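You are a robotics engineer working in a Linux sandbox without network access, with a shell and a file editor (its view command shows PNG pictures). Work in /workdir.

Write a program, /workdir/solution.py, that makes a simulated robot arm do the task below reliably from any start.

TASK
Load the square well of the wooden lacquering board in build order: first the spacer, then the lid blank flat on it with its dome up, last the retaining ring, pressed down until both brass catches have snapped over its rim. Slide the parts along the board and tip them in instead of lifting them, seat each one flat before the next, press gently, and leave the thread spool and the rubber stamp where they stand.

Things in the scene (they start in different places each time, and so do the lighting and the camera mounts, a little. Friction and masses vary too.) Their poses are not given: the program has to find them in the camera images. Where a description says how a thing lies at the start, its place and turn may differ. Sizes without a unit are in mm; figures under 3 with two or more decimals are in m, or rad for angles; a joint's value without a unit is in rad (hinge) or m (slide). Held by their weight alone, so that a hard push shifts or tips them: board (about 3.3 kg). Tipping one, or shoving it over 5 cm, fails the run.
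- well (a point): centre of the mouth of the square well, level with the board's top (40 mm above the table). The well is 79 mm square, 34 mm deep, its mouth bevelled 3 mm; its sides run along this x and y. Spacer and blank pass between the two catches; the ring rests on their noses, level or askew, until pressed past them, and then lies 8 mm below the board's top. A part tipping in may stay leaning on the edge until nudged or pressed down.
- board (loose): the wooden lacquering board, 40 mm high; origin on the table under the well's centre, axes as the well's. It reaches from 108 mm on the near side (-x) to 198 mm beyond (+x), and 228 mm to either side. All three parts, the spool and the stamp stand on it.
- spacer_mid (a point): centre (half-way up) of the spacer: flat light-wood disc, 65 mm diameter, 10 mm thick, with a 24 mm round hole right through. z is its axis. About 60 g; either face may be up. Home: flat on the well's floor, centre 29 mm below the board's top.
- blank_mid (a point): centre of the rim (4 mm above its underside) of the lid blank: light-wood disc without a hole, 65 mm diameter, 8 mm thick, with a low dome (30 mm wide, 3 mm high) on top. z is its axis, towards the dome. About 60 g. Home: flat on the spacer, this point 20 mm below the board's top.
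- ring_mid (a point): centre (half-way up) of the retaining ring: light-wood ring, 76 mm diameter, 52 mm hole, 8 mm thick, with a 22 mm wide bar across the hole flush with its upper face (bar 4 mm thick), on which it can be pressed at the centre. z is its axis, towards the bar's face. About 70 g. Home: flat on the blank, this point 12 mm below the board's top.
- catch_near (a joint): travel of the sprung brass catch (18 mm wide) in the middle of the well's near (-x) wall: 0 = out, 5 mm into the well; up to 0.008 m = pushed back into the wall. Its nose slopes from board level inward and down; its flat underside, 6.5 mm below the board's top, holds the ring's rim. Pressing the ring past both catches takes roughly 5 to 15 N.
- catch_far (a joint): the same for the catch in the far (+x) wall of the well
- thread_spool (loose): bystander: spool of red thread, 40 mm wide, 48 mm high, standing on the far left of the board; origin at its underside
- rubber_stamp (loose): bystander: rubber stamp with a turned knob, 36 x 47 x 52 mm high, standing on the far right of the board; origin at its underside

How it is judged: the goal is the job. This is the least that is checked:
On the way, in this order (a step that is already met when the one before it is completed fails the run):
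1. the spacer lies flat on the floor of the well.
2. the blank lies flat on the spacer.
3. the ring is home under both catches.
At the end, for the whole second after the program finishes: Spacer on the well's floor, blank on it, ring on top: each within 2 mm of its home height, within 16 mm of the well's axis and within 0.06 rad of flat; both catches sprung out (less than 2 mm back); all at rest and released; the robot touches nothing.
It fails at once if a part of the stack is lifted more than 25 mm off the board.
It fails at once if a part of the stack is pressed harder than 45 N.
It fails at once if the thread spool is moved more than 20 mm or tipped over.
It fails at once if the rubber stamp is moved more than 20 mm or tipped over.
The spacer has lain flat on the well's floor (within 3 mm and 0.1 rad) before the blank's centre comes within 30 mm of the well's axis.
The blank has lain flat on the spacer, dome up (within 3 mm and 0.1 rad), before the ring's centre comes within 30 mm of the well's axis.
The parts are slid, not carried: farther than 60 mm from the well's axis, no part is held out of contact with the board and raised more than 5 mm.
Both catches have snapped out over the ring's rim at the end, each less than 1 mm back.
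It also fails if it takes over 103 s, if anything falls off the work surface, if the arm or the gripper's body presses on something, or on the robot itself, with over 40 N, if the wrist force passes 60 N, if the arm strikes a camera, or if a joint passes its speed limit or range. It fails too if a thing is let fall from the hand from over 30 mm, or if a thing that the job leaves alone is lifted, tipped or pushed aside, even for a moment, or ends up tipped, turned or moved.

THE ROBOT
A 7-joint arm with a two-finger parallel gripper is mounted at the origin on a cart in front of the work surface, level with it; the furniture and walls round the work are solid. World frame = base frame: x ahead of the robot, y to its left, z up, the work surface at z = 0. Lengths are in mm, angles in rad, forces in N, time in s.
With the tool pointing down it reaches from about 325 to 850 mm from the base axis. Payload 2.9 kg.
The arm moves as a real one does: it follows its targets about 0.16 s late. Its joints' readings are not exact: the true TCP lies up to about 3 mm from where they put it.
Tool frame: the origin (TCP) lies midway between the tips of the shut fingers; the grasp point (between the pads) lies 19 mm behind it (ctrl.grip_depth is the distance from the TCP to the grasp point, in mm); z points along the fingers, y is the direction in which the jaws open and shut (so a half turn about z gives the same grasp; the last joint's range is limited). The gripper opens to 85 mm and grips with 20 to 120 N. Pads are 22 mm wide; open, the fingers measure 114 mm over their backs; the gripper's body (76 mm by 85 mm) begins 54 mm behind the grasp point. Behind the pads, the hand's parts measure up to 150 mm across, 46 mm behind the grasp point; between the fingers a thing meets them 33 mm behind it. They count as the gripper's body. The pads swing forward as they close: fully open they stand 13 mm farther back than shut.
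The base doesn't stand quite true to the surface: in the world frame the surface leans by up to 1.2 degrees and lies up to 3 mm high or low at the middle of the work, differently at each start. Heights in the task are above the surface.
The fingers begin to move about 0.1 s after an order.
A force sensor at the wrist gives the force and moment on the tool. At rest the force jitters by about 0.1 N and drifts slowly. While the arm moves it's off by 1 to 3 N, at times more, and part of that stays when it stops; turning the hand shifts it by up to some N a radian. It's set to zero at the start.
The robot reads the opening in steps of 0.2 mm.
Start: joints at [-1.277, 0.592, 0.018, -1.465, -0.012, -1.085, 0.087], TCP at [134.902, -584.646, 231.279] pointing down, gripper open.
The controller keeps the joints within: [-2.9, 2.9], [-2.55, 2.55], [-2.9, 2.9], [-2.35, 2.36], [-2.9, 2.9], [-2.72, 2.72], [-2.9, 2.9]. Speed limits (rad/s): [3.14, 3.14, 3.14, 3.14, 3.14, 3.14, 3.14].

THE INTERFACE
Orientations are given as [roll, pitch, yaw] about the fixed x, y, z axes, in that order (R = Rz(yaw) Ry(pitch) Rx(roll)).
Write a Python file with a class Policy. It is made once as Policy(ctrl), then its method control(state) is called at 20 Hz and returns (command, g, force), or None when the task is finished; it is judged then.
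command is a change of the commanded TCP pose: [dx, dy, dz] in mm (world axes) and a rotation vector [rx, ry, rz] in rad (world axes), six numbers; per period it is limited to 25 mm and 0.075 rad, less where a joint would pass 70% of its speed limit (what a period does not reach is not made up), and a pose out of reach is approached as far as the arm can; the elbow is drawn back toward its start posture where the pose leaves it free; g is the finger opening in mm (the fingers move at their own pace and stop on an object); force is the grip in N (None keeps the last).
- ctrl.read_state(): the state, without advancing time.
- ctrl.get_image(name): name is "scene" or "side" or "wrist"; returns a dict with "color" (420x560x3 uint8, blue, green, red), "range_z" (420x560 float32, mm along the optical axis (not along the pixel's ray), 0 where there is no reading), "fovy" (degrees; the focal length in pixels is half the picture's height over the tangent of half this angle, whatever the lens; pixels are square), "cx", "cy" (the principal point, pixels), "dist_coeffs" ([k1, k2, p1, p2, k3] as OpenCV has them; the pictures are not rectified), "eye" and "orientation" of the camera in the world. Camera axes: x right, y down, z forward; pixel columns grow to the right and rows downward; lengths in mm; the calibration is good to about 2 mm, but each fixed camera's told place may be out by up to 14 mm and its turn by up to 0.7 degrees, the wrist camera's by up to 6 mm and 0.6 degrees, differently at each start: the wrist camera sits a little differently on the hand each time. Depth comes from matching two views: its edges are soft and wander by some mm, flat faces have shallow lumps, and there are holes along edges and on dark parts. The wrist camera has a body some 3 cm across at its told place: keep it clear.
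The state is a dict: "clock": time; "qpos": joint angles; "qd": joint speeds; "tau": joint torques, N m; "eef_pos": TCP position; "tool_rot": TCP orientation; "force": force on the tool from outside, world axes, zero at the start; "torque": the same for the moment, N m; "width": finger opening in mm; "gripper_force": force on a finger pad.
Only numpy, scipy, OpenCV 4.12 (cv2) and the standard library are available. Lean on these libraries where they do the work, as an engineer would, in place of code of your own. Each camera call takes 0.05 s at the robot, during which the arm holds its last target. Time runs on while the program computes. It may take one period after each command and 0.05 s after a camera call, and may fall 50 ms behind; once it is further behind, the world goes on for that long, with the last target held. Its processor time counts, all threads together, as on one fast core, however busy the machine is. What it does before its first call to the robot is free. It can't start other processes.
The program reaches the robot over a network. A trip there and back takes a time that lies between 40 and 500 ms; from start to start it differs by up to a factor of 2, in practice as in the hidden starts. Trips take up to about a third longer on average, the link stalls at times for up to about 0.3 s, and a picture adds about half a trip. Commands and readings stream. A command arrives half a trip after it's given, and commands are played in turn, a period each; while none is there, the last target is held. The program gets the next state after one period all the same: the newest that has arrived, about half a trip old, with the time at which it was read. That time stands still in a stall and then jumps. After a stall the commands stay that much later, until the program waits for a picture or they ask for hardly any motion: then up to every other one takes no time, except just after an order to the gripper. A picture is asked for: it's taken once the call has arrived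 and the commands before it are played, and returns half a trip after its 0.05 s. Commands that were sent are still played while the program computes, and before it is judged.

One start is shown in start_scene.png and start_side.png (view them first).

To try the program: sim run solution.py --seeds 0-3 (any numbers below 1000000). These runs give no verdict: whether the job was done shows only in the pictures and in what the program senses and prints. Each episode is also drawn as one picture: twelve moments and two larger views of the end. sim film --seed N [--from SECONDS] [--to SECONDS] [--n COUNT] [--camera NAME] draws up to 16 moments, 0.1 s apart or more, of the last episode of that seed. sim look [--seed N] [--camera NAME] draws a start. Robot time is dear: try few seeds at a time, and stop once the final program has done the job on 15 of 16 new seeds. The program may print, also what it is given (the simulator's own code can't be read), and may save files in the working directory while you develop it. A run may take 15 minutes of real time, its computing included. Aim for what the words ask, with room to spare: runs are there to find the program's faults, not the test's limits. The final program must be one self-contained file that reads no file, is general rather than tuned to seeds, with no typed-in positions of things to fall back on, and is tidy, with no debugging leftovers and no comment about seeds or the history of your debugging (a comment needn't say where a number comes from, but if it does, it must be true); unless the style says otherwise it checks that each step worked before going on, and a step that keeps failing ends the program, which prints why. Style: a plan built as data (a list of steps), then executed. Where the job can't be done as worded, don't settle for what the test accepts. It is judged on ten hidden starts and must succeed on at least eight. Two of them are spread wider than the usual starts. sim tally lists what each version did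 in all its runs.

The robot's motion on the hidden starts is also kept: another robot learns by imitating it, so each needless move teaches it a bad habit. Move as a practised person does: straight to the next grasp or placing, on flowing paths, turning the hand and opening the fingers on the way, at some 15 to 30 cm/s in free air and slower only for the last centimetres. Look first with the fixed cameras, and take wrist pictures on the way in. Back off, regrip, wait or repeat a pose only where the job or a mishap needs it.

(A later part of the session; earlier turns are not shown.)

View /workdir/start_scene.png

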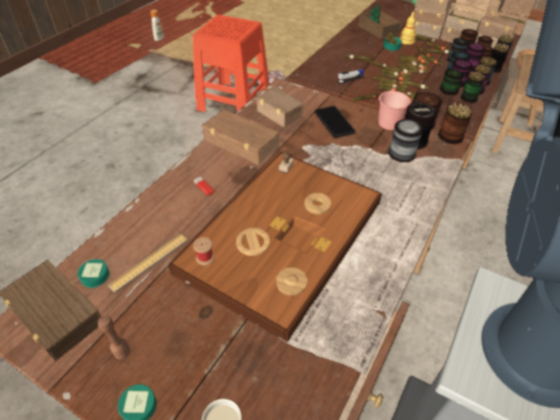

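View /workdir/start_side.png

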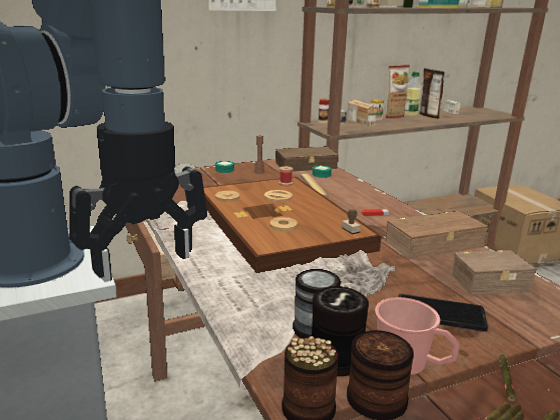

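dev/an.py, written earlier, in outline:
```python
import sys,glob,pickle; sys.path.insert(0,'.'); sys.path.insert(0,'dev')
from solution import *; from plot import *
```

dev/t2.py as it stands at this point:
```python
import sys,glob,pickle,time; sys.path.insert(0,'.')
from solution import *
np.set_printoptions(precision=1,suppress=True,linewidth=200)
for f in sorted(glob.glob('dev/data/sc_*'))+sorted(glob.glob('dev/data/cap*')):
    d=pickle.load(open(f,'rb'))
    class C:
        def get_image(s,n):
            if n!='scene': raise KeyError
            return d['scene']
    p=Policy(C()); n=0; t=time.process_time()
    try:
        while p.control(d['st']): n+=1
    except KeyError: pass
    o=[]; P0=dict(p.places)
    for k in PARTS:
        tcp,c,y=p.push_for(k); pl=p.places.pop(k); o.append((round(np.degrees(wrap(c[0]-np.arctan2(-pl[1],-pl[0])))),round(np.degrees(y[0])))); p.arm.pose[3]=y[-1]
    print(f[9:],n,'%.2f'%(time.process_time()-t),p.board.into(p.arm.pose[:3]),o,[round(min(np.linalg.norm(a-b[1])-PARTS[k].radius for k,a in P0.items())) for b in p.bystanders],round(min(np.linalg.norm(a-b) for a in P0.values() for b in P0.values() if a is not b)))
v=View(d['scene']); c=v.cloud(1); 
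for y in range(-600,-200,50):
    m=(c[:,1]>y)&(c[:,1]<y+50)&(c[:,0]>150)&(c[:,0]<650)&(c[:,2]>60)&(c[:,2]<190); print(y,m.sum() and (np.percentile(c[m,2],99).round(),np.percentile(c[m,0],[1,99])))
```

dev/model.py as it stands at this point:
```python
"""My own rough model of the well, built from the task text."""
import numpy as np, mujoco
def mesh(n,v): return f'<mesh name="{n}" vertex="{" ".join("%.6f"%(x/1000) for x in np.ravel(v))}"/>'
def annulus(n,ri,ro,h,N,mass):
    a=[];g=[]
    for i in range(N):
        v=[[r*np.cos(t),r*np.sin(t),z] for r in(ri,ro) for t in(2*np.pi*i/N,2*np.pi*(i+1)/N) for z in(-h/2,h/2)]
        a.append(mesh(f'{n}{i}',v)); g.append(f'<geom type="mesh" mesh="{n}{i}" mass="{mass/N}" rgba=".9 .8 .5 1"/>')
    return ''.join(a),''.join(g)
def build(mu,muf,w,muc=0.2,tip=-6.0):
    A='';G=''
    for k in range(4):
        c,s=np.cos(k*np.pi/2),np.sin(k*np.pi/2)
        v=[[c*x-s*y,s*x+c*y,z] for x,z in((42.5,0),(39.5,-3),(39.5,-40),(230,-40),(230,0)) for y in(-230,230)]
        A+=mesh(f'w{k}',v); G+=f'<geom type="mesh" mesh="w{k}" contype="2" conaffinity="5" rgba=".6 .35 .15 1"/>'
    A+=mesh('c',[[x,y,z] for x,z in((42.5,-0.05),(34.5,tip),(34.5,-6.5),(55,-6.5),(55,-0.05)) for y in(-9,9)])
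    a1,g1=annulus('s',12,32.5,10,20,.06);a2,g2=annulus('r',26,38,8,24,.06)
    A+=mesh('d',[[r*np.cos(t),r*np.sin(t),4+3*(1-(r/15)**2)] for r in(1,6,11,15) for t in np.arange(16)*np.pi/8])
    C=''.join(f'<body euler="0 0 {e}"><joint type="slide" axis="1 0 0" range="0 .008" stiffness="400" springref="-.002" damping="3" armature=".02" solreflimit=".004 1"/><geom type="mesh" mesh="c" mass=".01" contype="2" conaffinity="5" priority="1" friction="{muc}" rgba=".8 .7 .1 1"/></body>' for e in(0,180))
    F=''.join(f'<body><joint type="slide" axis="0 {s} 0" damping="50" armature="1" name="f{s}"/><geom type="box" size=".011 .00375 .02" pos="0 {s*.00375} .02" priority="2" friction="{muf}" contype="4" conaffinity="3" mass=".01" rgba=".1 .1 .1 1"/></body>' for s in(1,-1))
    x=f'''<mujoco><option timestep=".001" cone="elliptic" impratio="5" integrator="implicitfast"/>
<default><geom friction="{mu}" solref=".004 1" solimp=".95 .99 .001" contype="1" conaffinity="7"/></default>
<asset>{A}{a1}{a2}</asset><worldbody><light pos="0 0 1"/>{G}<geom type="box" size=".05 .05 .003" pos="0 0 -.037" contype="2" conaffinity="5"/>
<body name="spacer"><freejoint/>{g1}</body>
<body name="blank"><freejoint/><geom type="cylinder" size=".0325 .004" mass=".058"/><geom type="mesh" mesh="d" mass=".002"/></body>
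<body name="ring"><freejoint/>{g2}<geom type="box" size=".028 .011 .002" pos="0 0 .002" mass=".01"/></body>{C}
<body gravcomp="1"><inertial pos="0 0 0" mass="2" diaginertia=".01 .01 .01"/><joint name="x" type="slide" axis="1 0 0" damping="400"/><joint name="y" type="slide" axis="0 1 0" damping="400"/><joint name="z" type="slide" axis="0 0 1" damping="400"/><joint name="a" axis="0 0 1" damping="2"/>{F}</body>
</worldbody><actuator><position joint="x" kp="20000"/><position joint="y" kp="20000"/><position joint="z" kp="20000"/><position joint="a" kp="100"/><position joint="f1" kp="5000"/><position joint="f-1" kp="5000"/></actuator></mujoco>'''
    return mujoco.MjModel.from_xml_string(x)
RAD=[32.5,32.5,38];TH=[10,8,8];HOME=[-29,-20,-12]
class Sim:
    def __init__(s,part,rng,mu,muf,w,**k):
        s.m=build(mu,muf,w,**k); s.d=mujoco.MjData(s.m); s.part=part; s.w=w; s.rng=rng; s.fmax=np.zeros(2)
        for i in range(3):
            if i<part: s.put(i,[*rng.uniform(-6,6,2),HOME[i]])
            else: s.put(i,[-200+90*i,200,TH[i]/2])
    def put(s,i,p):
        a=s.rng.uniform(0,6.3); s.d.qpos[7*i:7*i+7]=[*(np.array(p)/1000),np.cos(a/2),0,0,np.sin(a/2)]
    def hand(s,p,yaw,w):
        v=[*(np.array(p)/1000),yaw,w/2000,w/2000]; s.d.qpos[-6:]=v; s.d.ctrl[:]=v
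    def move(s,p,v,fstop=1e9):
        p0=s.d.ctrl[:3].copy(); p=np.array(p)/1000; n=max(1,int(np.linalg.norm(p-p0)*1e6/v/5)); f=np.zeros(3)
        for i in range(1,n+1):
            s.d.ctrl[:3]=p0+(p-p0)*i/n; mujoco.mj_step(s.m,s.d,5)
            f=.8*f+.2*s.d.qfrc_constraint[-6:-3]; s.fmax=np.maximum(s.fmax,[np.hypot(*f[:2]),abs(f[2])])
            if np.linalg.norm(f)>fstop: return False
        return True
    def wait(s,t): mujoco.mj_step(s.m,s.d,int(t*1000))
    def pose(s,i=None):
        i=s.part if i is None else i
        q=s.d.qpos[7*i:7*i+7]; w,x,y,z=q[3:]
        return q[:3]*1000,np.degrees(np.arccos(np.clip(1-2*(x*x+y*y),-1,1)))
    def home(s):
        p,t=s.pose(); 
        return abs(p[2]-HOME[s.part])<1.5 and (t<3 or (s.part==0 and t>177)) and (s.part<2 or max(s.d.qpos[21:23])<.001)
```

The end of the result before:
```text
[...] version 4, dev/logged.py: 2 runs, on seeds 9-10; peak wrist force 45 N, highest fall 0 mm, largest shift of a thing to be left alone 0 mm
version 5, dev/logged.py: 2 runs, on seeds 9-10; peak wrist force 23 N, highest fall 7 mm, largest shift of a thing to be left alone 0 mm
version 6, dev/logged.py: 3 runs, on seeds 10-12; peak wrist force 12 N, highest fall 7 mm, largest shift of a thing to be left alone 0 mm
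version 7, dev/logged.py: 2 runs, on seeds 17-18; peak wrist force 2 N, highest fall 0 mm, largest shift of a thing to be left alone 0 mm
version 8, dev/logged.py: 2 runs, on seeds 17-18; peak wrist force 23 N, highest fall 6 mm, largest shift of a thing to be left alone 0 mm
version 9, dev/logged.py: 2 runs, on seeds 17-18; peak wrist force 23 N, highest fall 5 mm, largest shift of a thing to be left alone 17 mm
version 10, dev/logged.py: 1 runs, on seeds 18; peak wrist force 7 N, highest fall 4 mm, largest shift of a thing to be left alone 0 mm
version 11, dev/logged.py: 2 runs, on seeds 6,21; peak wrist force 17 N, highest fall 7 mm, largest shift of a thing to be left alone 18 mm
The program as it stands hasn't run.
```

```bash
cd /workdir && cat > dev/sn.py <<'E'
import sys; sys.path.insert(0,'.'); sys.path.insert(0,'dev')
from an import *
key=sys.argv[1]; t0,t1=map(float,sys.argv[2:4])
log,ims,ev,t,B,A,C,F=load(key)
e=[e for e in ev if t[e[0]]<t0][-1]; B=Frame(*e[2])
for l in log:
    s=l[0]
    if t0<s['clock']<t1:
        p=B.into(np.array(s['eef_pos'])); yaw=s['tool_rot'][2]-B.yaw
        h=heading(yaw); 
        if h@p[:2]>0: h=-h
        c=p[:2]+h*fork_depth(PARTS['ring'])
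        print('%.2f'%s['clock'],p,'ring',c,'r %.1f'%np.linalg.norm(c),'course %.0f'%np.degrees(np.arctan2(h[1],h[0])),'F',np.array(s['force'])@B.turn,np.array(s['torque'])@B.turn,s['width'])
E
python3 dev/sn.py 247933 24 27.2
```

```bash
cd /workdir && python3 - <<'E'
import sys,glob; sys.path.insert(0,'.'); sys.path.insert(0,'dev')
from an import *
import os
for f in sorted(glob.glob('dev/data/run_*.pkl')):
    key=f[13:-4]
    try: log,ims,ev,t,B,A,C,F=load(key)
    except Exception as e: print(key,e); continue
    print(key,[ {k:(round(np.linalg.norm(v)),round(np.degrees(np.arctan2(v[1],v[0])))) for k,v in ev[1][4].items()}], 'wells',[e[2][1][:2].round(0).tolist() for e in ev][1:])
E
python3 dev/t2.py | head -30; cat dev/e2.py | head -60
```

```text
24.02 [120.27  88.46   2.48] ring [78.99 68.37] r 104.5 course -154 F [ 0.05 -0.01  0.43] [ 0.01 -0.03 -0.01] 29.92
24.07 [118.24  88.22   2.39] ring [77.26 67.51] r 102.6 course -153 F [ 0.07 -0.19  0.01] [ 0.02 -0.03 -0.01] 29.92
24.12 [116.23  87.96   2.32] ring [75.57 66.64] r 100.8 course -152 F [ 0.28 -0.15  0.46] [ 0.01 -0.02 -0.  ] 29.92
24.18 [114.19  87.66   2.24] ring [73.85 65.73] r 98.9 course -151 F [0.18 0.41 0.58] [ 0.01 -0.02 -0.  ] 29.92
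24.23 [112.19  87.35   2.17] ring [72.18 64.82] r 97.0 course -151 F [-0.18  0.03  0.3 ] [ 0.01 -0.02  0.01] 29.92
24.27 [110.2   87.     2.13] ring [70.54 63.86] r 95.2 course -150 F [0.38 0.48 0.32] [ 0.02 -0.02 -0.01] 29.92
24.32 [108.23  86.61   2.11] ring [68.92 62.87] r 93.3 course -149 F [-0.02  0.75  0.26] [ 0.01 -0.02  0.  ] 29.92
24.35 [107.25  86.45   2.09] ring [68.12 62.42] r 92.4 course -148 F [0.02 0.52 0.23] [ 0.   -0.02 -0.01] 29.92
24.43 [104.31  85.79   2.07] ring [65.73 60.89] r 89.6 course -147 F [ 0.04 -0.12  0.37] [ 0.   -0.03 -0.01] 29.92
24.47 [102.66  85.4    2.05] ring [64.4  60.01] r 88.0 course -146 F [ 0.4  -0.03  0.28] [ 0.02 -0.02 -0.  ] 29.92
24.51 [101.05  85.01   2.06] ring [63.11 59.15] r 86.5 course -146 F [-0.04  0.69  0.29] [ 0.01 -0.02  0.  ] 29.92
24.57 [98.78 84.44  2.04] ring [61.29 57.92] r 84.3 course -145 F [0.08 0.49 0.07] [ 0.02 -0.02  0.  ] 29.92
24.62 [96.54 83.77  2.06] ring [59.53 56.6 ] r 82.1 course -144 F [0.1  0.19 0.05] [ 0.02 -0.03  0.  ] 29.92
24.68 [94.61 83.18  2.05] ring [58.01 55.46] r 80.3 course -143 F [0.13 0.28 0.54] [ 0.02 -0.02 -0.  ] 29.92
24.73 [92.67 82.56  2.04] ring [56.49 54.29] r 78.3 course -142 F [-0.02 -0.02  0.07] [ 0.01 -0.03 -0.  ] 29.92
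24.76 [91.37 82.13  2.04] ring [55.48 53.5 ] r 77.1 course -141 F [-0.22 -0.13 -0.27] [ 0.02 -0.03 -0.  ] 29.92
24.82 [88.81 81.24  2.03] ring [53.5 51.9] r 74.5 course -140 F [-0.16  0.33 -0.09] [ 0.02 -0.02  0.  ] 29.92
24.88 [86.88 80.49  2.04] ring [52.01 50.62] r 72.6 course -139 F [0.17 0.33 0.16] [ 0.02 -0.02  0.  ] 29.92
24.92 [85.25 79.84  2.03] ring [50.74 49.55] r 70.9 course -139 F [-0.26  0.71  0.89] [ 0.02 -0.02  0.  ] 29.92
24.98 [82.93 78.82  2.02] ring [48.92 47.97] r 68.5 course -138 F [0.17 0.04 0.82] [ 0.03 -0.03  0.  ] 29.92
25.02 [80.84 77.71  2.01] ring [47.21 46.45] r 66.2 course -137 F [0.45 0.53 0.22] [ 0.03 -0.03 -0.01] 29.92
25.06 [79.41 76.89  1.99] ring [46.  45.4] r 64.6 course -137 F [0.75 1.19 0.3 ] [ 0.24 -0.1  -0.01] 29.92
25.12 [76.71 75.45  2.05] ring [43.67 43.57] r 61.7 course -136 F [1.01 4.01 0.62] [ 0.91 -0.22 -0.06] 29.92
25.17 [75.17 75.04  2.08] ring [42.33 42.95] r 60.3 course -136 F [2.19 8.32 0.59] [ 1.72 -0.4  -0.12] 29.92
25.23 [72.49 74.11  2.1 ] ring [39.93 41.74] r 57.8 course -135 F [1.69 8.88 0.27] [ 1.85 -0.36 -0.13] 29.92
25.27 [69.81 72.24  2.07] ring [37.43 39.68] r 54.6 course -135 F [1.17 7.27 0.77] [ 1.62 -0.28 -0.11] 29.92
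25.32 [66.96 69.96  2.01] ring [34.74 37.25] r 50.9 course -135 F [1.01 6.93 1.53] [ 1.35 -0.23 -0.09] 29.92
25.38 [64.06 67.64  2.  ] ring [31.89 34.88] r 47.3 course -134 F [1.59 6.8  1.91] [ 1.44 -0.28 -0.05] 29.92
25.41 [62.1  65.88  2.03] ring [29.92 33.13] r 44.6 course -134 F [1.61 7.51 1.25] [ 1.65 -0.29 -0.06] 29.92
25.46 [59.21 62.95  2.07] ring [27.06 30.18] r 40.5 course -134 F [1.61 7.47 1.25] [ 1.6  -0.34 -0.02] 29.92
25.52 [55.32 58.31  2.21] ring [23.21 25.49] r 34.5 course -134 F [1.76 0.57 1.11] [ 0.07 -0.15  0.01] 29.92
25.57 [51.2  53.37  2.08] ring [19.03 20.61] r 28.1 course -134 F [-0.63  0.02  0.28] [-0.    0.08  0.  ] 29.92
25.62 [48.08 49.13  2.03] ring [15.8  16.49] r 22.8 course -135 F [ 0.1  -0.29  0.2 ] [-0.01 -0.03  0.  ] 29.92
25.68 [45.3  45.83  2.11] ring [12.92 13.28] r 18.5 course -135 F [-0.54 -0.37 -0.42] [-0.03  0.01 -0.01] 29.92
25.72 [43.62 43.62  2.19] ring [11.18 11.12] r 15.8 course -135 F [ 0.02 -0.35 -0.22] [-0.01 -0.02  0.  ] 29.92
25.77 [41.4  41.11  2.21] ring [8.92 8.66] r 12.4 course -135 F [-0.1  -0.18 -0.44] [-0.01  0.    0.  ] 29.92
25.82 [39.91 39.53  2.22] ring [7.4  7.11] r 10.3 course -135 F [-0.36  0.27  0.13] [ 0.01 -0.   -0.01] 29.92
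25.87 [38.76 38.43  2.15] ring [6.24 6.02] r 8.7 course -135 F [-0.11  0.27  0.21] [ 0.01 -0.    0.  ] 29.92
25.92 [37.53 37.2   2.06] ring [4.99 4.8 ] r 6.9 course -135 F [0.   0.39 0.17] [ 0.01 -0.02 -0.  ] 29.92
25.97 [36.35 36.07  1.97] ring [3.8  3.69] r 5.3 course -135 F [0.06 0.51 0.44] [ 0.01 -0.01 -0.01] 29.92
26.02 [35.26 35.01  1.91] ring [2.7  2.63] r 3.8 course -135 F [-0.09  0.15  0.27] [ 0.01 -0.02 -0.  ] 29.92
26.07 [34.33 34.06  1.9 ] ring [1.76 1.7 ] r 2.4 course -135 F [-0.13  0.2   0.37] [ 0.01 -0.01  0.  ] 29.92
26.12 [33.51 33.17  1.95] ring [0.92 0.83] r 1.2 course -135 F [0.04 0.09 0.51] [ 0.01 -0.   -0.01] 29.92
26.18 [33.08 32.68  2.03] ring [0.48 0.34] r 0.6 course -135 F [-0.2  -0.03  0.22] [ 0.01 -0.   -0.  ] 29.92
26.23 [33.03 32.37  2.1 ] ring [0.43 0.04] r 0.4 course -135 F [ 0.03 -0.07  0.4 ] [ 0.01 -0.01  0.  ] 29.92
26.27 [32.95 32.15  2.08] ring [ 0.34 -0.16] r 0.4 course -135 F [-0.   -0.03 -0.02] [-0.   -0.01  0.01] 29.92
26.32 [32.83 31.96  2.09] ring [ 0.2  -0.34] r 0.4 course -135 F [-0.17  0.04 -0.04] [-0.01 -0.    0.  ] 29.92
26.38 [32.88 31.96  2.15] ring [ 0.23 -0.32] r 0.4 course -135 F [-0.01  0.05  0.07] [ 0.01 -0.01  0.  ] 29.92
26.43 [33.29 31.91  2.33] ring [ 0.61 -0.34] r 0.7 course -135 F [-0.63 -0.16 -0.2 ] [-0.01  0.06  0.  ] 29.92
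26.47 [34.92 31.97  2.98] ring [ 2.21 -0.25] r 2.2 course -135 F [ 0.6  -0.07 -0.35] [ 0.01 -0.05  0.  ] 29.92
26.51 [35.77 31.79  3.98] ring [ 3.02 -0.39] r 3.0 course -135 F [ 0.46  0.13 -0.37] [-0.01 -0.05 -0.  ] 29.92
26.57 [35.56 31.43  6.17] ring [ 2.76 -0.7 ] r 2.8 course -136 F [ 0.09  0.3  -0.53] [ 0.  0. -0.] 29.92
26.62 [35.34 31.07  8.83] ring [ 2.54 -1.07] r 2.8 course -136 F [ 0.79 -0.41 -0.42] [-0.   -0.05 -0.  ] 29.92
26.68 [34.65 30.97 11.96] ring [ 1.88 -1.19] r 2.2 course -136 F [-0.9  -0.28 -0.48] [-0.02  0.05 -0.  ] 29.92
26.72 [35.12 31.11 15.18] ring [ 2.4 -1.1] r 2.6 course -135 F [-1.03  0.65 -0.73] [0.03 0.01 0.  ] 29.92
26.76 [35.63 30.62 18.61] ring [ 2.96 -1.63] r 3.4 course -135 F [1.75 0.56 0.16] [ 0.06 -0.15  0.  ] 29.92
26.82 [31.79 28.33 22.11] ring [-0.8  -4.01] r 4.1 course -135 F [ 0.66 -0.07  0.7 ] [-0.01 -0.08  0.  ] 29.92
26.87 [25.45 26.19 23.88] ring [-7.03 -6.26] r 9.4 course -135 F [-0.34  1.   -0.05] [ 0.01 -0.04 -0.01] 29.92
26.93 [17.33 22.86 25.52] ring [-15.05  -9.7 ] r 17.9 course -135 F [-1.57  1.37  0.44] [0.07 0.07 0.  ] 29.92
26.96 [14.06 19.83 26.4 ] ring [-18.32 -12.73] r 22.3 course -135 F [-1.15  1.01  0.48] [ 0.04  0.05 -0.  ] 29.92
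```

```text
219089 [{'blank': (154, -46), 'spacer': (84, -12), 'ring': (176, 81)}] wells [[561.0, -73.0], [561.0, -73.0], [559.0, -73.0], [559.0, -73.0], [559.0, -73.0], [559.0, -73.0], [558.0, -73.0], [559.0, -72.0]]
233412 [{'blank': (112, 106), 'spacer': (109, 27), 'ring': (116, -76)}] wells [[463.0, -77.0], [463.0, -77.0], [460.0, -78.0], [460.0, -78.0], [460.0, -78.0], [460.0, -78.0], [460.0, -78.0], [460.0, -78.0], [460.0, -78.0], [461.0, -78.0]]
237224 [{'blank': (116, -1), 'spacer': (153, -93), 'ring': (161, 99)}] wells [[535.0, -8.0], [535.0, -8.0], [535.0, -8.0], [535.0, -8.0], [534.0, -8.0], [534.0, -8.0], [534.0, -9.0], [534.0, -9.0]]
242544 [{'blank': (161, 84), 'spacer': (124, -103), 'ring': (150, 3)}] wells [[475.0, 33.0], [475.0, 33.0], [475.0, 34.0], [475.0, 34.0], [475.0, 33.0], [475.0, 35.0], [475.0, 34.0], [475.0, 34.0]]
243129 [{'spacer': (146, 71), 'blank': (174, 33), 'ring': (146, -92)}] wells [[470.0, -4.0], [470.0, -4.0], [470.0, -5.0], [470.0, -5.0], [470.0, -5.0], [470.0, -5.0], [470.0, -5.0], [470.0, -5.0]]
247933 [{'blank': (169, 73), 'spacer': (128, -89), 'ring': (119, 37)}] wells [[537.0, 77.0], [537.0, 77.0], [537.0, 78.0], [537.0, 78.0], [537.0, 78.0], [537.0, 78.0], [535.0, 59.0], [535.0, 59.0], [535.0, 59.0], [535.0, 59.0]]
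248090 [{'spacer': (190, 103), 'blank': (103, 6), 'ring': (147, -88)}] wells [[505.0, -22.0], [505.0, -22.0], [505.0, -21.0], [505.0, -21.0], [505.0, -21.0], [505.0, -21.0], [505.0, -21.0], [505.0, -21.0], [505.0, -21.0], [505.0, -21.0], [505.0, -21.0], [505.0, -21.0], [505.0, -21.0], [505.0, -21.0], [506.0, -21.0], [506.0, -21.0]]
270903 [{'blank': (106, -7), 'spacer': (88, 75), 'ring': (145, -58)}] wells [[519.0, -1.0], [519.0, -1.0], [519.0, -2.0], [519.0, -2.0], [518.0, -2.0], [518.0, -2.0], [519.0, -2.0], [519.0, -2.0]]
sc_215209.pkl 53 0.20 [ -20. -130.  140.] [(0, -6), (0, -94), (0, -102)] [120, 100] 224
sc_216723.pkl 66 0.12 [-80. -20. 140.] [(0, -79), (0, -92), (0, -38)] [167, 61] 136
sc_217524.pkl 63 0.18 [  0.   0. 140.] [(0, -112), (0, -79), (0, -27)] [147, 84] 143
sc_219089.pkl 52 0.11 [ -60. -110.  140.] [(0, -25), (60, 1), (0, -113)] [73, 49] 98
sc_221546.pkl 49 0.08 [ -50. -120.  140.] [(0, -2), (0, 74), (0, 102)] [121, 135] 202
sc_225566.pkl 65 0.18 [-80. -20. 140.] [(0, -95), (0, 15), (0, 61)] [73, 144] 199
sc_228448.pkl 55 0.10 [-10. -90. 140.] [(0, 37), (0, 89), (0, -73)] [69, 69] 136
sc_229318.pkl 60 0.09 [ -30. -140.  140.] [(0, 4), (0, -54), (0, 53)] [62, 76] 103
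sc_233106.pkl 60 0.09 [ -40. -130.  140.] [(0, -16), (0, 64), (0, 58)] [67, 138] 191
sc_233412.pkl 49 0.09 [  10. -120.  140.] [(0, 14), (0, 94), (0, 92)] [110, 83] 142
sc_234664.pkl 69 0.10 [-110.   50.  140.] [(0, -61), (0, -102), (0, 8)] [146, 156] 200
sc_235537.pkl 58 0.18 [ -30. -130.  140.] [(0, 23), (0, 111), (10, -33)] [122, 72] 117
sc_237224.pkl 60 0.11 [-80. -20. 140.] [(0, -82), (0, 9), (0, -70)] [133, 114] 197
sc_240383.pkl 53 0.09 [-50. -50. 140.] [(-10, 50), (0, 99), (0, -2)] [76, 92] 137
sc_242455.pkl 51 0.16 [-80. -20. 140.] [(0, -95), (0, 39), (0, -76)] [89, 73] 126
sc_242544.pkl 63 0.12 [-60.  -0. 140.] [(0, -103), (0, -97), (0, 3)] [95, 146] 202
sc_242625.pkl 54 0.16 [-10.  10. 140.] [(0, -121), (0, 21), (0, 100)] [80, 172] 178
sc_243129.pkl 55 0.18 [-50. -90. 140.] [(10, 72), (0, 24), (0, 79)] [58, 111] 108
sc_247933.pkl 65 0.13 [-80. -20. 140.] [(0, -84), (-60, 20), (10, 54)] [56, 102] 100
sc_248090.pkl 62 0.09 [-90.  20. 140.] [(0, -80), (0, 3), (0, 88)] [141, 92] 184
sc_248682.pkl 63 0.17 [ -70. -100.  140.] [(0, -26), (0, 55), (0, 104)] [86, 69] 121
sc_250558.pkl 71 0.12 [-10. -10. 140.] [(0, -110), (0, 73), (0, -21)] [78, 92] 164
sc_259339.pkl 59 0.09 [ -40. -130.  140.] [(0, 11), (0, -61), (0, -67)] [139, 82] 156
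sc_270903.pkl 64 0.10 [-30.   0. 140.] [(0, -108), (0, -10), (-50, -111)] [104, 48] 113
cap_0_22850.pkl 64 0.09 [-100.   50.  140.] [(0, -72), (0, 58), (0, 117)] [90, 80] 140
cap_1_22948.pkl 59 0.16 [-80. -30. 140.] [(0, -90), (-20, 2), (0, 61)] [60, 72] 99
cap_2_27242.pkl 57 0.18 [-80. -30. 140.] [(-10, -63), (0, -11), (0, 78)] [79, 68] 108
cap_3_23983.pkl 54 0.17 [-50. -20. 140.] [(0, -95), (0, 20), (0, -66)] [87, 110] 156
-600 (np.float64(102.0), array([295.8, 550.2]))
-550 (np.float64(105.0), array([379.9, 531. ]))
import sys; sys.path.insert(0,'dev')
from model import *
from multiprocessing import Pool
def trial(a):
    part,ang,w,v,path,lat,seed=a
    rng=np.random.default_rng(seed); mu=rng.uniform(.25,.75); muf=rng.uniform(.6,1.1)
    s=Sim(part,rng,mu,muf,w); u=-np.array([np.cos(np.radians(ang)),np.sin(np.radians(ang))]); n=np.array([-u[1],u[0]])
    e=rng.uniform(-lat,lat); z=rng.uniform(-1.2,1.2); el=rng.uniform(-1.5,1.5); back=11+np.sqrt(RAD[part]**2-w*w/4)
    s.put(part,[*(-u*75+n*e),TH[part]/2]); s.hand([*(-u*(76+back)+n*e),z+2.7],np.arctan2(u[1],u[0]),w); s.wait(.05)
    for a,h in path:
        if not s.move([*(u*(a+el)+n*e),h+z],v,15): break
    s.wait(.2); s.move(s.d.ctrl[:3]*1000+[0,0,30],100); s.wait(.3)
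    p,t=s.pose()
    return s.home(),t,max(s.fmax),mu
if __name__=='__main__':
  with Pool(4) as P:
    for part in (0,1):
      for w,v,path in((30,50,[(-34,2.7)]),(30,50,[(-28,2.7)]),(30,80,[(-28,2.7)]),(30,50,[(-22,2.7),(-14,-6)]),(24,80,[(-30,2.7)])):
        for ang in (0,20,45,70,90):
            r=P.map(trial,[(part,ang,w,v,path,2,i) for i in range(24)])
            print(part,w,v,path,ang,sum(x[0] for x in r),'maxF %.1f'%max(x[2] for x in r),[(round(x[1]),round(x[3],2)) for x in r if not x[0]],flush=True)
```

```bash
cd /workdir && cat > dev/ent.py <<'E'
import sys,glob; sys.path.insert(0,'.'); sys.path.insert(0,'dev')
from an import *
keys=sys.argv[1:] or [f[13:-4] for f in sorted(glob.glob('dev/data/run_*.pkl'))]
for key in keys:
    log,ims,ev,t,B,A,C,F=load(key); B=Frame(*ev[2][2]); A=B.into(np.array([l[0]['eef_pos'] for l in log])); F=F@B.turn
    op=np.array([l[0]['width'] for l in log]); low=(A[:,2]<4.5)&(op>20)
    i=0
    while i<len(low):
        if not low[i]: i+=1; continue
        j=i
        while j<len(low) and low[j]: j+=1
        if j-i>10:
            r=np.linalg.norm(A[i:j,:2],axis=1); m=np.arange(i,j)[(r<135)]
            k=np.arange(i,j)[np.abs(r-90).argmin()]
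            base=np.median(F[i:j],axis=0); f=np.hypot(*(F[m]-base)[:,:2].T)
            if len(m): print(key,'t=%.1f'%t[i],'entry %4.0f'%np.degrees(np.arctan2(A[k,1],A[k,0])),'max %.1f'%f.max(),'at tcp r=%.0f'%np.linalg.norm(A[m[f.argmax()],:2]),(F[m[f.argmax()]]-base).round(1),'zmin %.1f zmax %.1f'%(A[m,2].min(),np.percentile(A[m,2],70)), 'Fz max %.1f'%(F[i:j,2]-base[2]).max())
        i=j
E
python3 dev/ent.py; python3 dev/crop.py 247933 1 >/dev/null; cat dev/crop.py
```

```text
219089 t=6.5 entry  -11 max 0.9 at tcp r=109 [0.9 0.  0.3] zmin 2.2 zmax 2.9 Fz max 0.6
219089 t=11.4 entry  -58 max 1.1 at tcp r=82 [ 0.2 -1.1  0.4] zmin 1.4 zmax 2.3 Fz max 0.7
219089 t=18.2 entry   82 max 1.0 at tcp r=52 [1.  0.1 0.5] zmin 2.7 zmax 3.0 Fz max 0.8
233412 t=6.3 entry   26 max 0.8 at tcp r=121 [ 0.1  0.8 -0.4] zmin 2.2 zmax 2.9 Fz max 0.5
233412 t=11.9 entry  108 max 0.9 at tcp r=83 [ 0.8 -0.5  0.2] zmin 2.2 zmax 2.3 Fz max 0.5
233412 t=17.0 entry  -76 max 1.0 at tcp r=127 [-0.5  0.8 -0.3] zmin 2.2 zmax 2.6 Fz max 1.3
233412 t=23.9 entry  -63 max 1.4 at tcp r=47 [ 0.4 -1.3  0.3] zmin 1.5 zmax 3.1 Fz max 0.6
237224 t=7.1 entry  -92 max 0.8 at tcp r=120 [0.2 0.8 0.1] zmin 2.1 zmax 2.3 Fz max 0.7
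237224 t=13.5 entry   -1 max 1.3 at tcp r=37 [-1.2  0.4 -0. ] zmin 2.1 zmax 2.5 Fz max 0.4
237224 t=19.1 entry   99 max 1.1 at tcp r=52 [-1.   0.4  0.1] zmin 0.9 zmax 2.3 Fz max 0.9
242544 t=6.3 entry -102 max 0.8 at tcp r=113 [ 0.5 -0.6  0. ] zmin 2.9 zmax 3.1 Fz max 0.3
242544 t=12.5 entry   84 max 1.3 at tcp r=43 [-0.5  1.3  0.9] zmin 3.5 zmax 3.6 Fz max 0.9
242544 t=19.0 entry    4 max 1.0 at tcp r=60 [ 0.9 -0.3  0.7] zmin 3.5 zmax 3.8 Fz max 0.7
243129 t=6.8 entry   69 max 0.9 at tcp r=61 [-0.3  0.8  0.1] zmin 1.8 zmax 2.2 Fz max 0.8
243129 t=12.3 entry   33 max 1.1 at tcp r=104 [0.8 0.7 0.4] zmin 2.2 zmax 2.3 Fz max 0.8
243129 t=18.3 entry  -91 max 0.9 at tcp r=111 [-0.9 -0.   0. ] zmin 1.4 zmax 1.9 Fz max 0.9
247933 t=6.5 entry  -89 max 1.1 at tcp r=97 [-0.   1.1  0.3] zmin 1.8 zmax 2.5 Fz max 0.7
247933 t=12.9 entry   83 max 0.7 at tcp r=56 [-0.6  0.4 -0.4] zmin 2.2 zmax 2.4 Fz max 0.5
247933 t=23.5 entry   47 max 8.8 at tcp r=104 [1.6 8.6 0. ] zmin 2.2 zmax 2.6 Fz max 1.7
247933 t=31.1 entry   77 max 0.5 at tcp r=56 [0.1 0.5 0.1] zmin 1.4 zmax 3.2 Fz max 0.4
248090 t=6.7 entry  104 max 0.5 at tcp r=115 [ 0.4 -0.4  0.3] zmin 0.5 zmax 2.3 Fz max 0.6
248090 t=14.5 entry  104 max 1.1 at tcp r=83 [ 0.5 -1.   0.1] zmin 1.4 zmax 2.2 Fz max 0.6
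248090 t=19.6 entry    7 max 1.0 at tcp r=72 [-1.  -0.2 -0.3] zmin 1.6 zmax 2.5 Fz max 0.6
248090 t=31.1 entry  -87 max 0.7 at tcp r=90 [-0.4  0.6  0.1] zmin 0.5 zmax 1.9 Fz max 0.8
248090 t=38.0 entry  -87 max 1.3 at tcp r=67 [0.  1.3 0.3] zmin 1.1 zmax 1.9 Fz max 0.5
248090 t=43.5 entry  176 max 0.9 at tcp r=45 [ 0.8 -0.3  0. ] zmin 1.9 zmax 3.2 Fz max 0.5
270903 t=6.9 entry   76 max 0.7 at tcp r=107 [0.1 0.7 0. ] zmin 1.6 zmax 2.6 Fz max 0.5
270903 t=12.8 entry   -7 max 1.1 at tcp r=31 [-1.   0.4 -0.3] zmin 2.4 zmax 2.9 Fz max 0.8
270903 t=19.1 entry  -33 max 0.9 at tcp r=103 [-0.2 -0.9  0.1] zmin 2.1 zmax 2.6 Fz max 0.5
import sys; sys.path.insert(0,'dev')
from an import *
log,ims,ev,*_=load(sys.argv[1]); o=[]
for e in ev[int(sys.argv[2]):]:
    n,im,st,j=ims[e[1]]; v=View(im); v.pose=v.pose@Frame(MOUNT_TURN,MOUNT_AT).inverse()@Frame(*e[3]); b=Frame(*e[2])
    g=np.moveaxis(np.mgrid[70:-70:-.36,70:-70:-.36],0,-1); a=v.from_above(b.out(lifted(g,0.))).astype(np.uint8).copy()
    cv2.putText(a,'%.1fs'%st['clock'],(5,20),0,.7,(0,255,0),2); o.append(a)
o+=[o[0]*0]*(-len(o)%5); cv2.imwrite('pics/v.png',np.vstack([np.hstack(o[i:i+5]) for i in range(0,len(o),5)]))
```

```bash
cd /workdir && cat > dev/zc.py <<'E'
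import sys,glob; sys.path.insert(0,'.'); sys.path.insert(0,'dev')
from an import *
o=[]
for key in ['247933','237224','243129','270903']:
    log,ims,ev,*_=load(key)
    for e in (ev[3],ev[5]):
        n,im,st,j=ims[e[1]]; v=View(im); v.pose=v.pose@Frame(MOUNT_TURN,MOUNT_AT).inverse()@Frame(*e[3]); b=Frame(*e[2])
        for s in (1,-1):
            p=v.pixels(b.out(np.array([s*42.,0,-2])))
            a=cv2.getRectSubPix(im['color'],(64,64),tuple(map(float,p))); o.append(cv2.resize(a,None,fx=6,fy=6,interpolation=cv2.INTER_CUBIC))
cv2.imwrite('pics/v.png',np.vstack([np.hstack(o[i:i+4]) for i in range(0,len(o),4)]))
E
python3 dev/zc.py
```

View /workdir/pics/v.png

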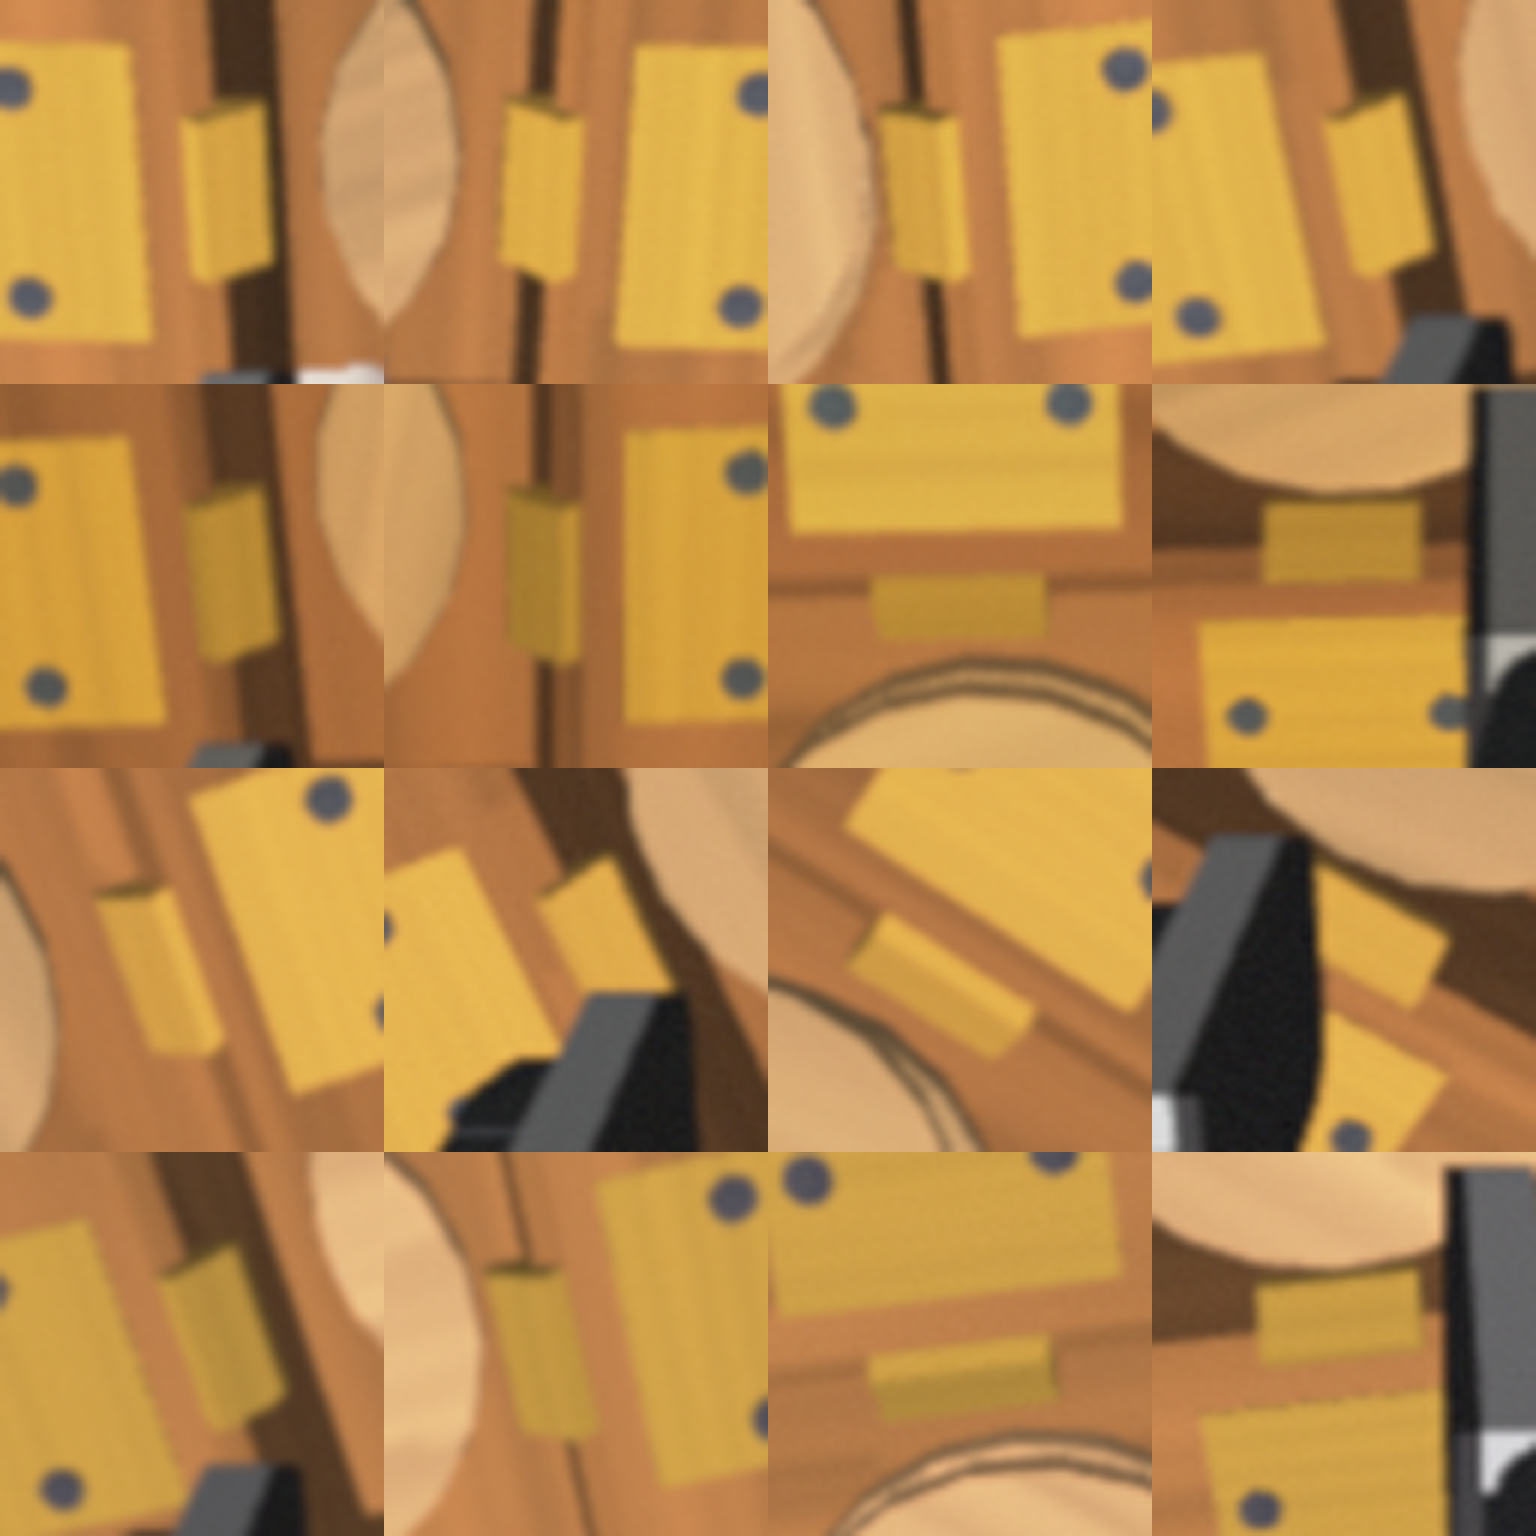

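```bash
cd /workdir && cat > dev/e4.py <<'E'
import sys; sys.path.insert(0,'dev')
import model; from model import *
from multiprocessing import Pool
import re, mujoco as mj
_from=mj.MjModel.from_xml_string
def boxes(n,ri,ro,h,N,mass):
    g=[f'<geom type="box" size="{(ro-ri)/2000} {ro*np.tan(np.pi/N)/1000} {h/2000}" pos="{(ro+ri)/2000*np.cos(t)} {(ro+ri)/2000*np.sin(t)} 0" euler="0 0 {np.degrees(t)}" mass="{mass/N}"/>' for t in 2*np.pi*np.arange(N)/N]
    return '',''.join(g)
_ann=model.annulus; _mesh=model.mesh
class MJ:
    def __getattr__(s,k): return getattr(mj,k)
class MM:
    subs=[]
    @staticmethod
    def from_xml_string(x):
        for a,b in MM.subs: assert a in x,a; x=x.replace(a,b)
        return _from(x)
m=MJ(); m.MjModel=MM; model.mujoco=m
def trial(a):
    (box,top,dt,sr,si),part,ang,v,seed=a
    model.annulus=boxes if box else _ann
    def mesh(n,vv):
        if n=='c': vv=[[x,y,z] for x,z in((39.7,top),(34.5,-5.5),(34.5,-6.5),(50,-6.5),(50,top)) for y in(-9,9)]
        return _mesh(n,vv)
    model.mesh=mesh
    MM.subs=[('solref=".004 1" solimp=".95 .99 .001"',f'solref="{sr} 1" solimp="{si}"')]
    rng=np.random.default_rng(seed); mu=rng.uniform(.25,.75); muf=rng.uniform(.6,1.1); w=30
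    s=Sim(part,rng,mu,muf,w,muc=.3); u=-np.array([np.cos(np.radians(ang)),np.sin(np.radians(ang))]); n=np.array([-u[1],u[0]])
    e=rng.uniform(-1.5,1.5); z=rng.uniform(-1.2,1.2); back=11+np.sqrt(RAD[part]**2-w*w/4)
    s.put(part,[*(-u*90+n*e),TH[part]/2]); s.hand([*(-u*(91+back)+n*e),z+2.7],np.arctan2(u[1],u[0]),w); s.wait(.05)
    ok=s.move([*(u*(-back-4 if part==2 else -26)+n*e),2.7+z],v,7)
    return ok,np.linalg.norm(s.pose()[0][:2]),s.fmax[0]
if __name__=='__main__':
  print(mj.__version__)
  with Pool(4) as P:
    for cfg in ((0,0,1,.004,'.95 .99 .001'),(1,0,1,.004,'.95 .99 .001'),(0,0,1,.01,'.9 .95 .001'),(1,0,1,.01,'.9 .95 .001'),(0,-.2,1,.01,'.9 .95 .001'),(0,.2,1,.004,'.95 .99 .001')):
      for part in (2,):
        o=[]
        for ang in (0,15,25,35,47,58,68,78,90):
            r=P.map(trial,[(cfg,part,ang,85,i) for i in range(16)])
            o.append(f'{ang}:{sum(not x[0] for x in r)}({max(x[2] for x in r):.0f}N'+''.join(' r%.0f'%x[1] for x in r if not x[0])[:8]+')')
        print(cfg,part,*o,flush=True)
E
time python3 dev/e4.py
```

```text
3.10.0
(0, 0, 1, 0.004, '.95 .99 .001') 2 0:1(5N r72) 15:0(4N) 25:1(6N r69) 35:0(5N) 47:1(5N r39) 58:0(5N) 68:1(9N r42) 78:0(4N) 90:0(4N)
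(1, 0, 1, 0.004, '.95 .99 .001') 2 0:1(7N r54) 15:0(4N) 25:0(4N) 35:0(4N) 47:1(5N r46) 58:1(5N r68) 68:1(5N r85) 78:0(4N) 90:0(5N)
(0, 0, 1, 0.01, '.9 .95 .001') 2 0:0(2N) 15:0(3N) 25:0(2N) 35:0(2N) 47:0(3N) 58:0(2N) 68:0(3N) 78:0(3N) 90:0(3N)
(1, 0, 1, 0.01, '.9 .95 .001') 2 0:0(2N) 15:0(2N) 25:0(3N) 35:0(3N) 47:0(3N) 58:0(3N) 68:0(2N) 78:0(3N) 90:0(3N)
(0, -0.2, 1, 0.01, '.9 .95 .001') 2 0:0(3N) 15:0(3N) 25:0(2N) 35:0(3N) 47:0(3N) 58:0(3N) 68:0(3N) 78:0(3N) 90:0(3N)
(0, 0.2, 1, 0.004, '.95 .99 .001') 2 0:9(11N r87 r87) 15:1(8N r87) 25:4(9N r84 r84) 35:9(10N r76 r77) 47:15(10N r65 r62) 58:1(9N r54) 68:0(5N) 78:0(4N) 90:0(4N)

real	1m3.822s
user	4m5.660s
sys	0m0.305s
```

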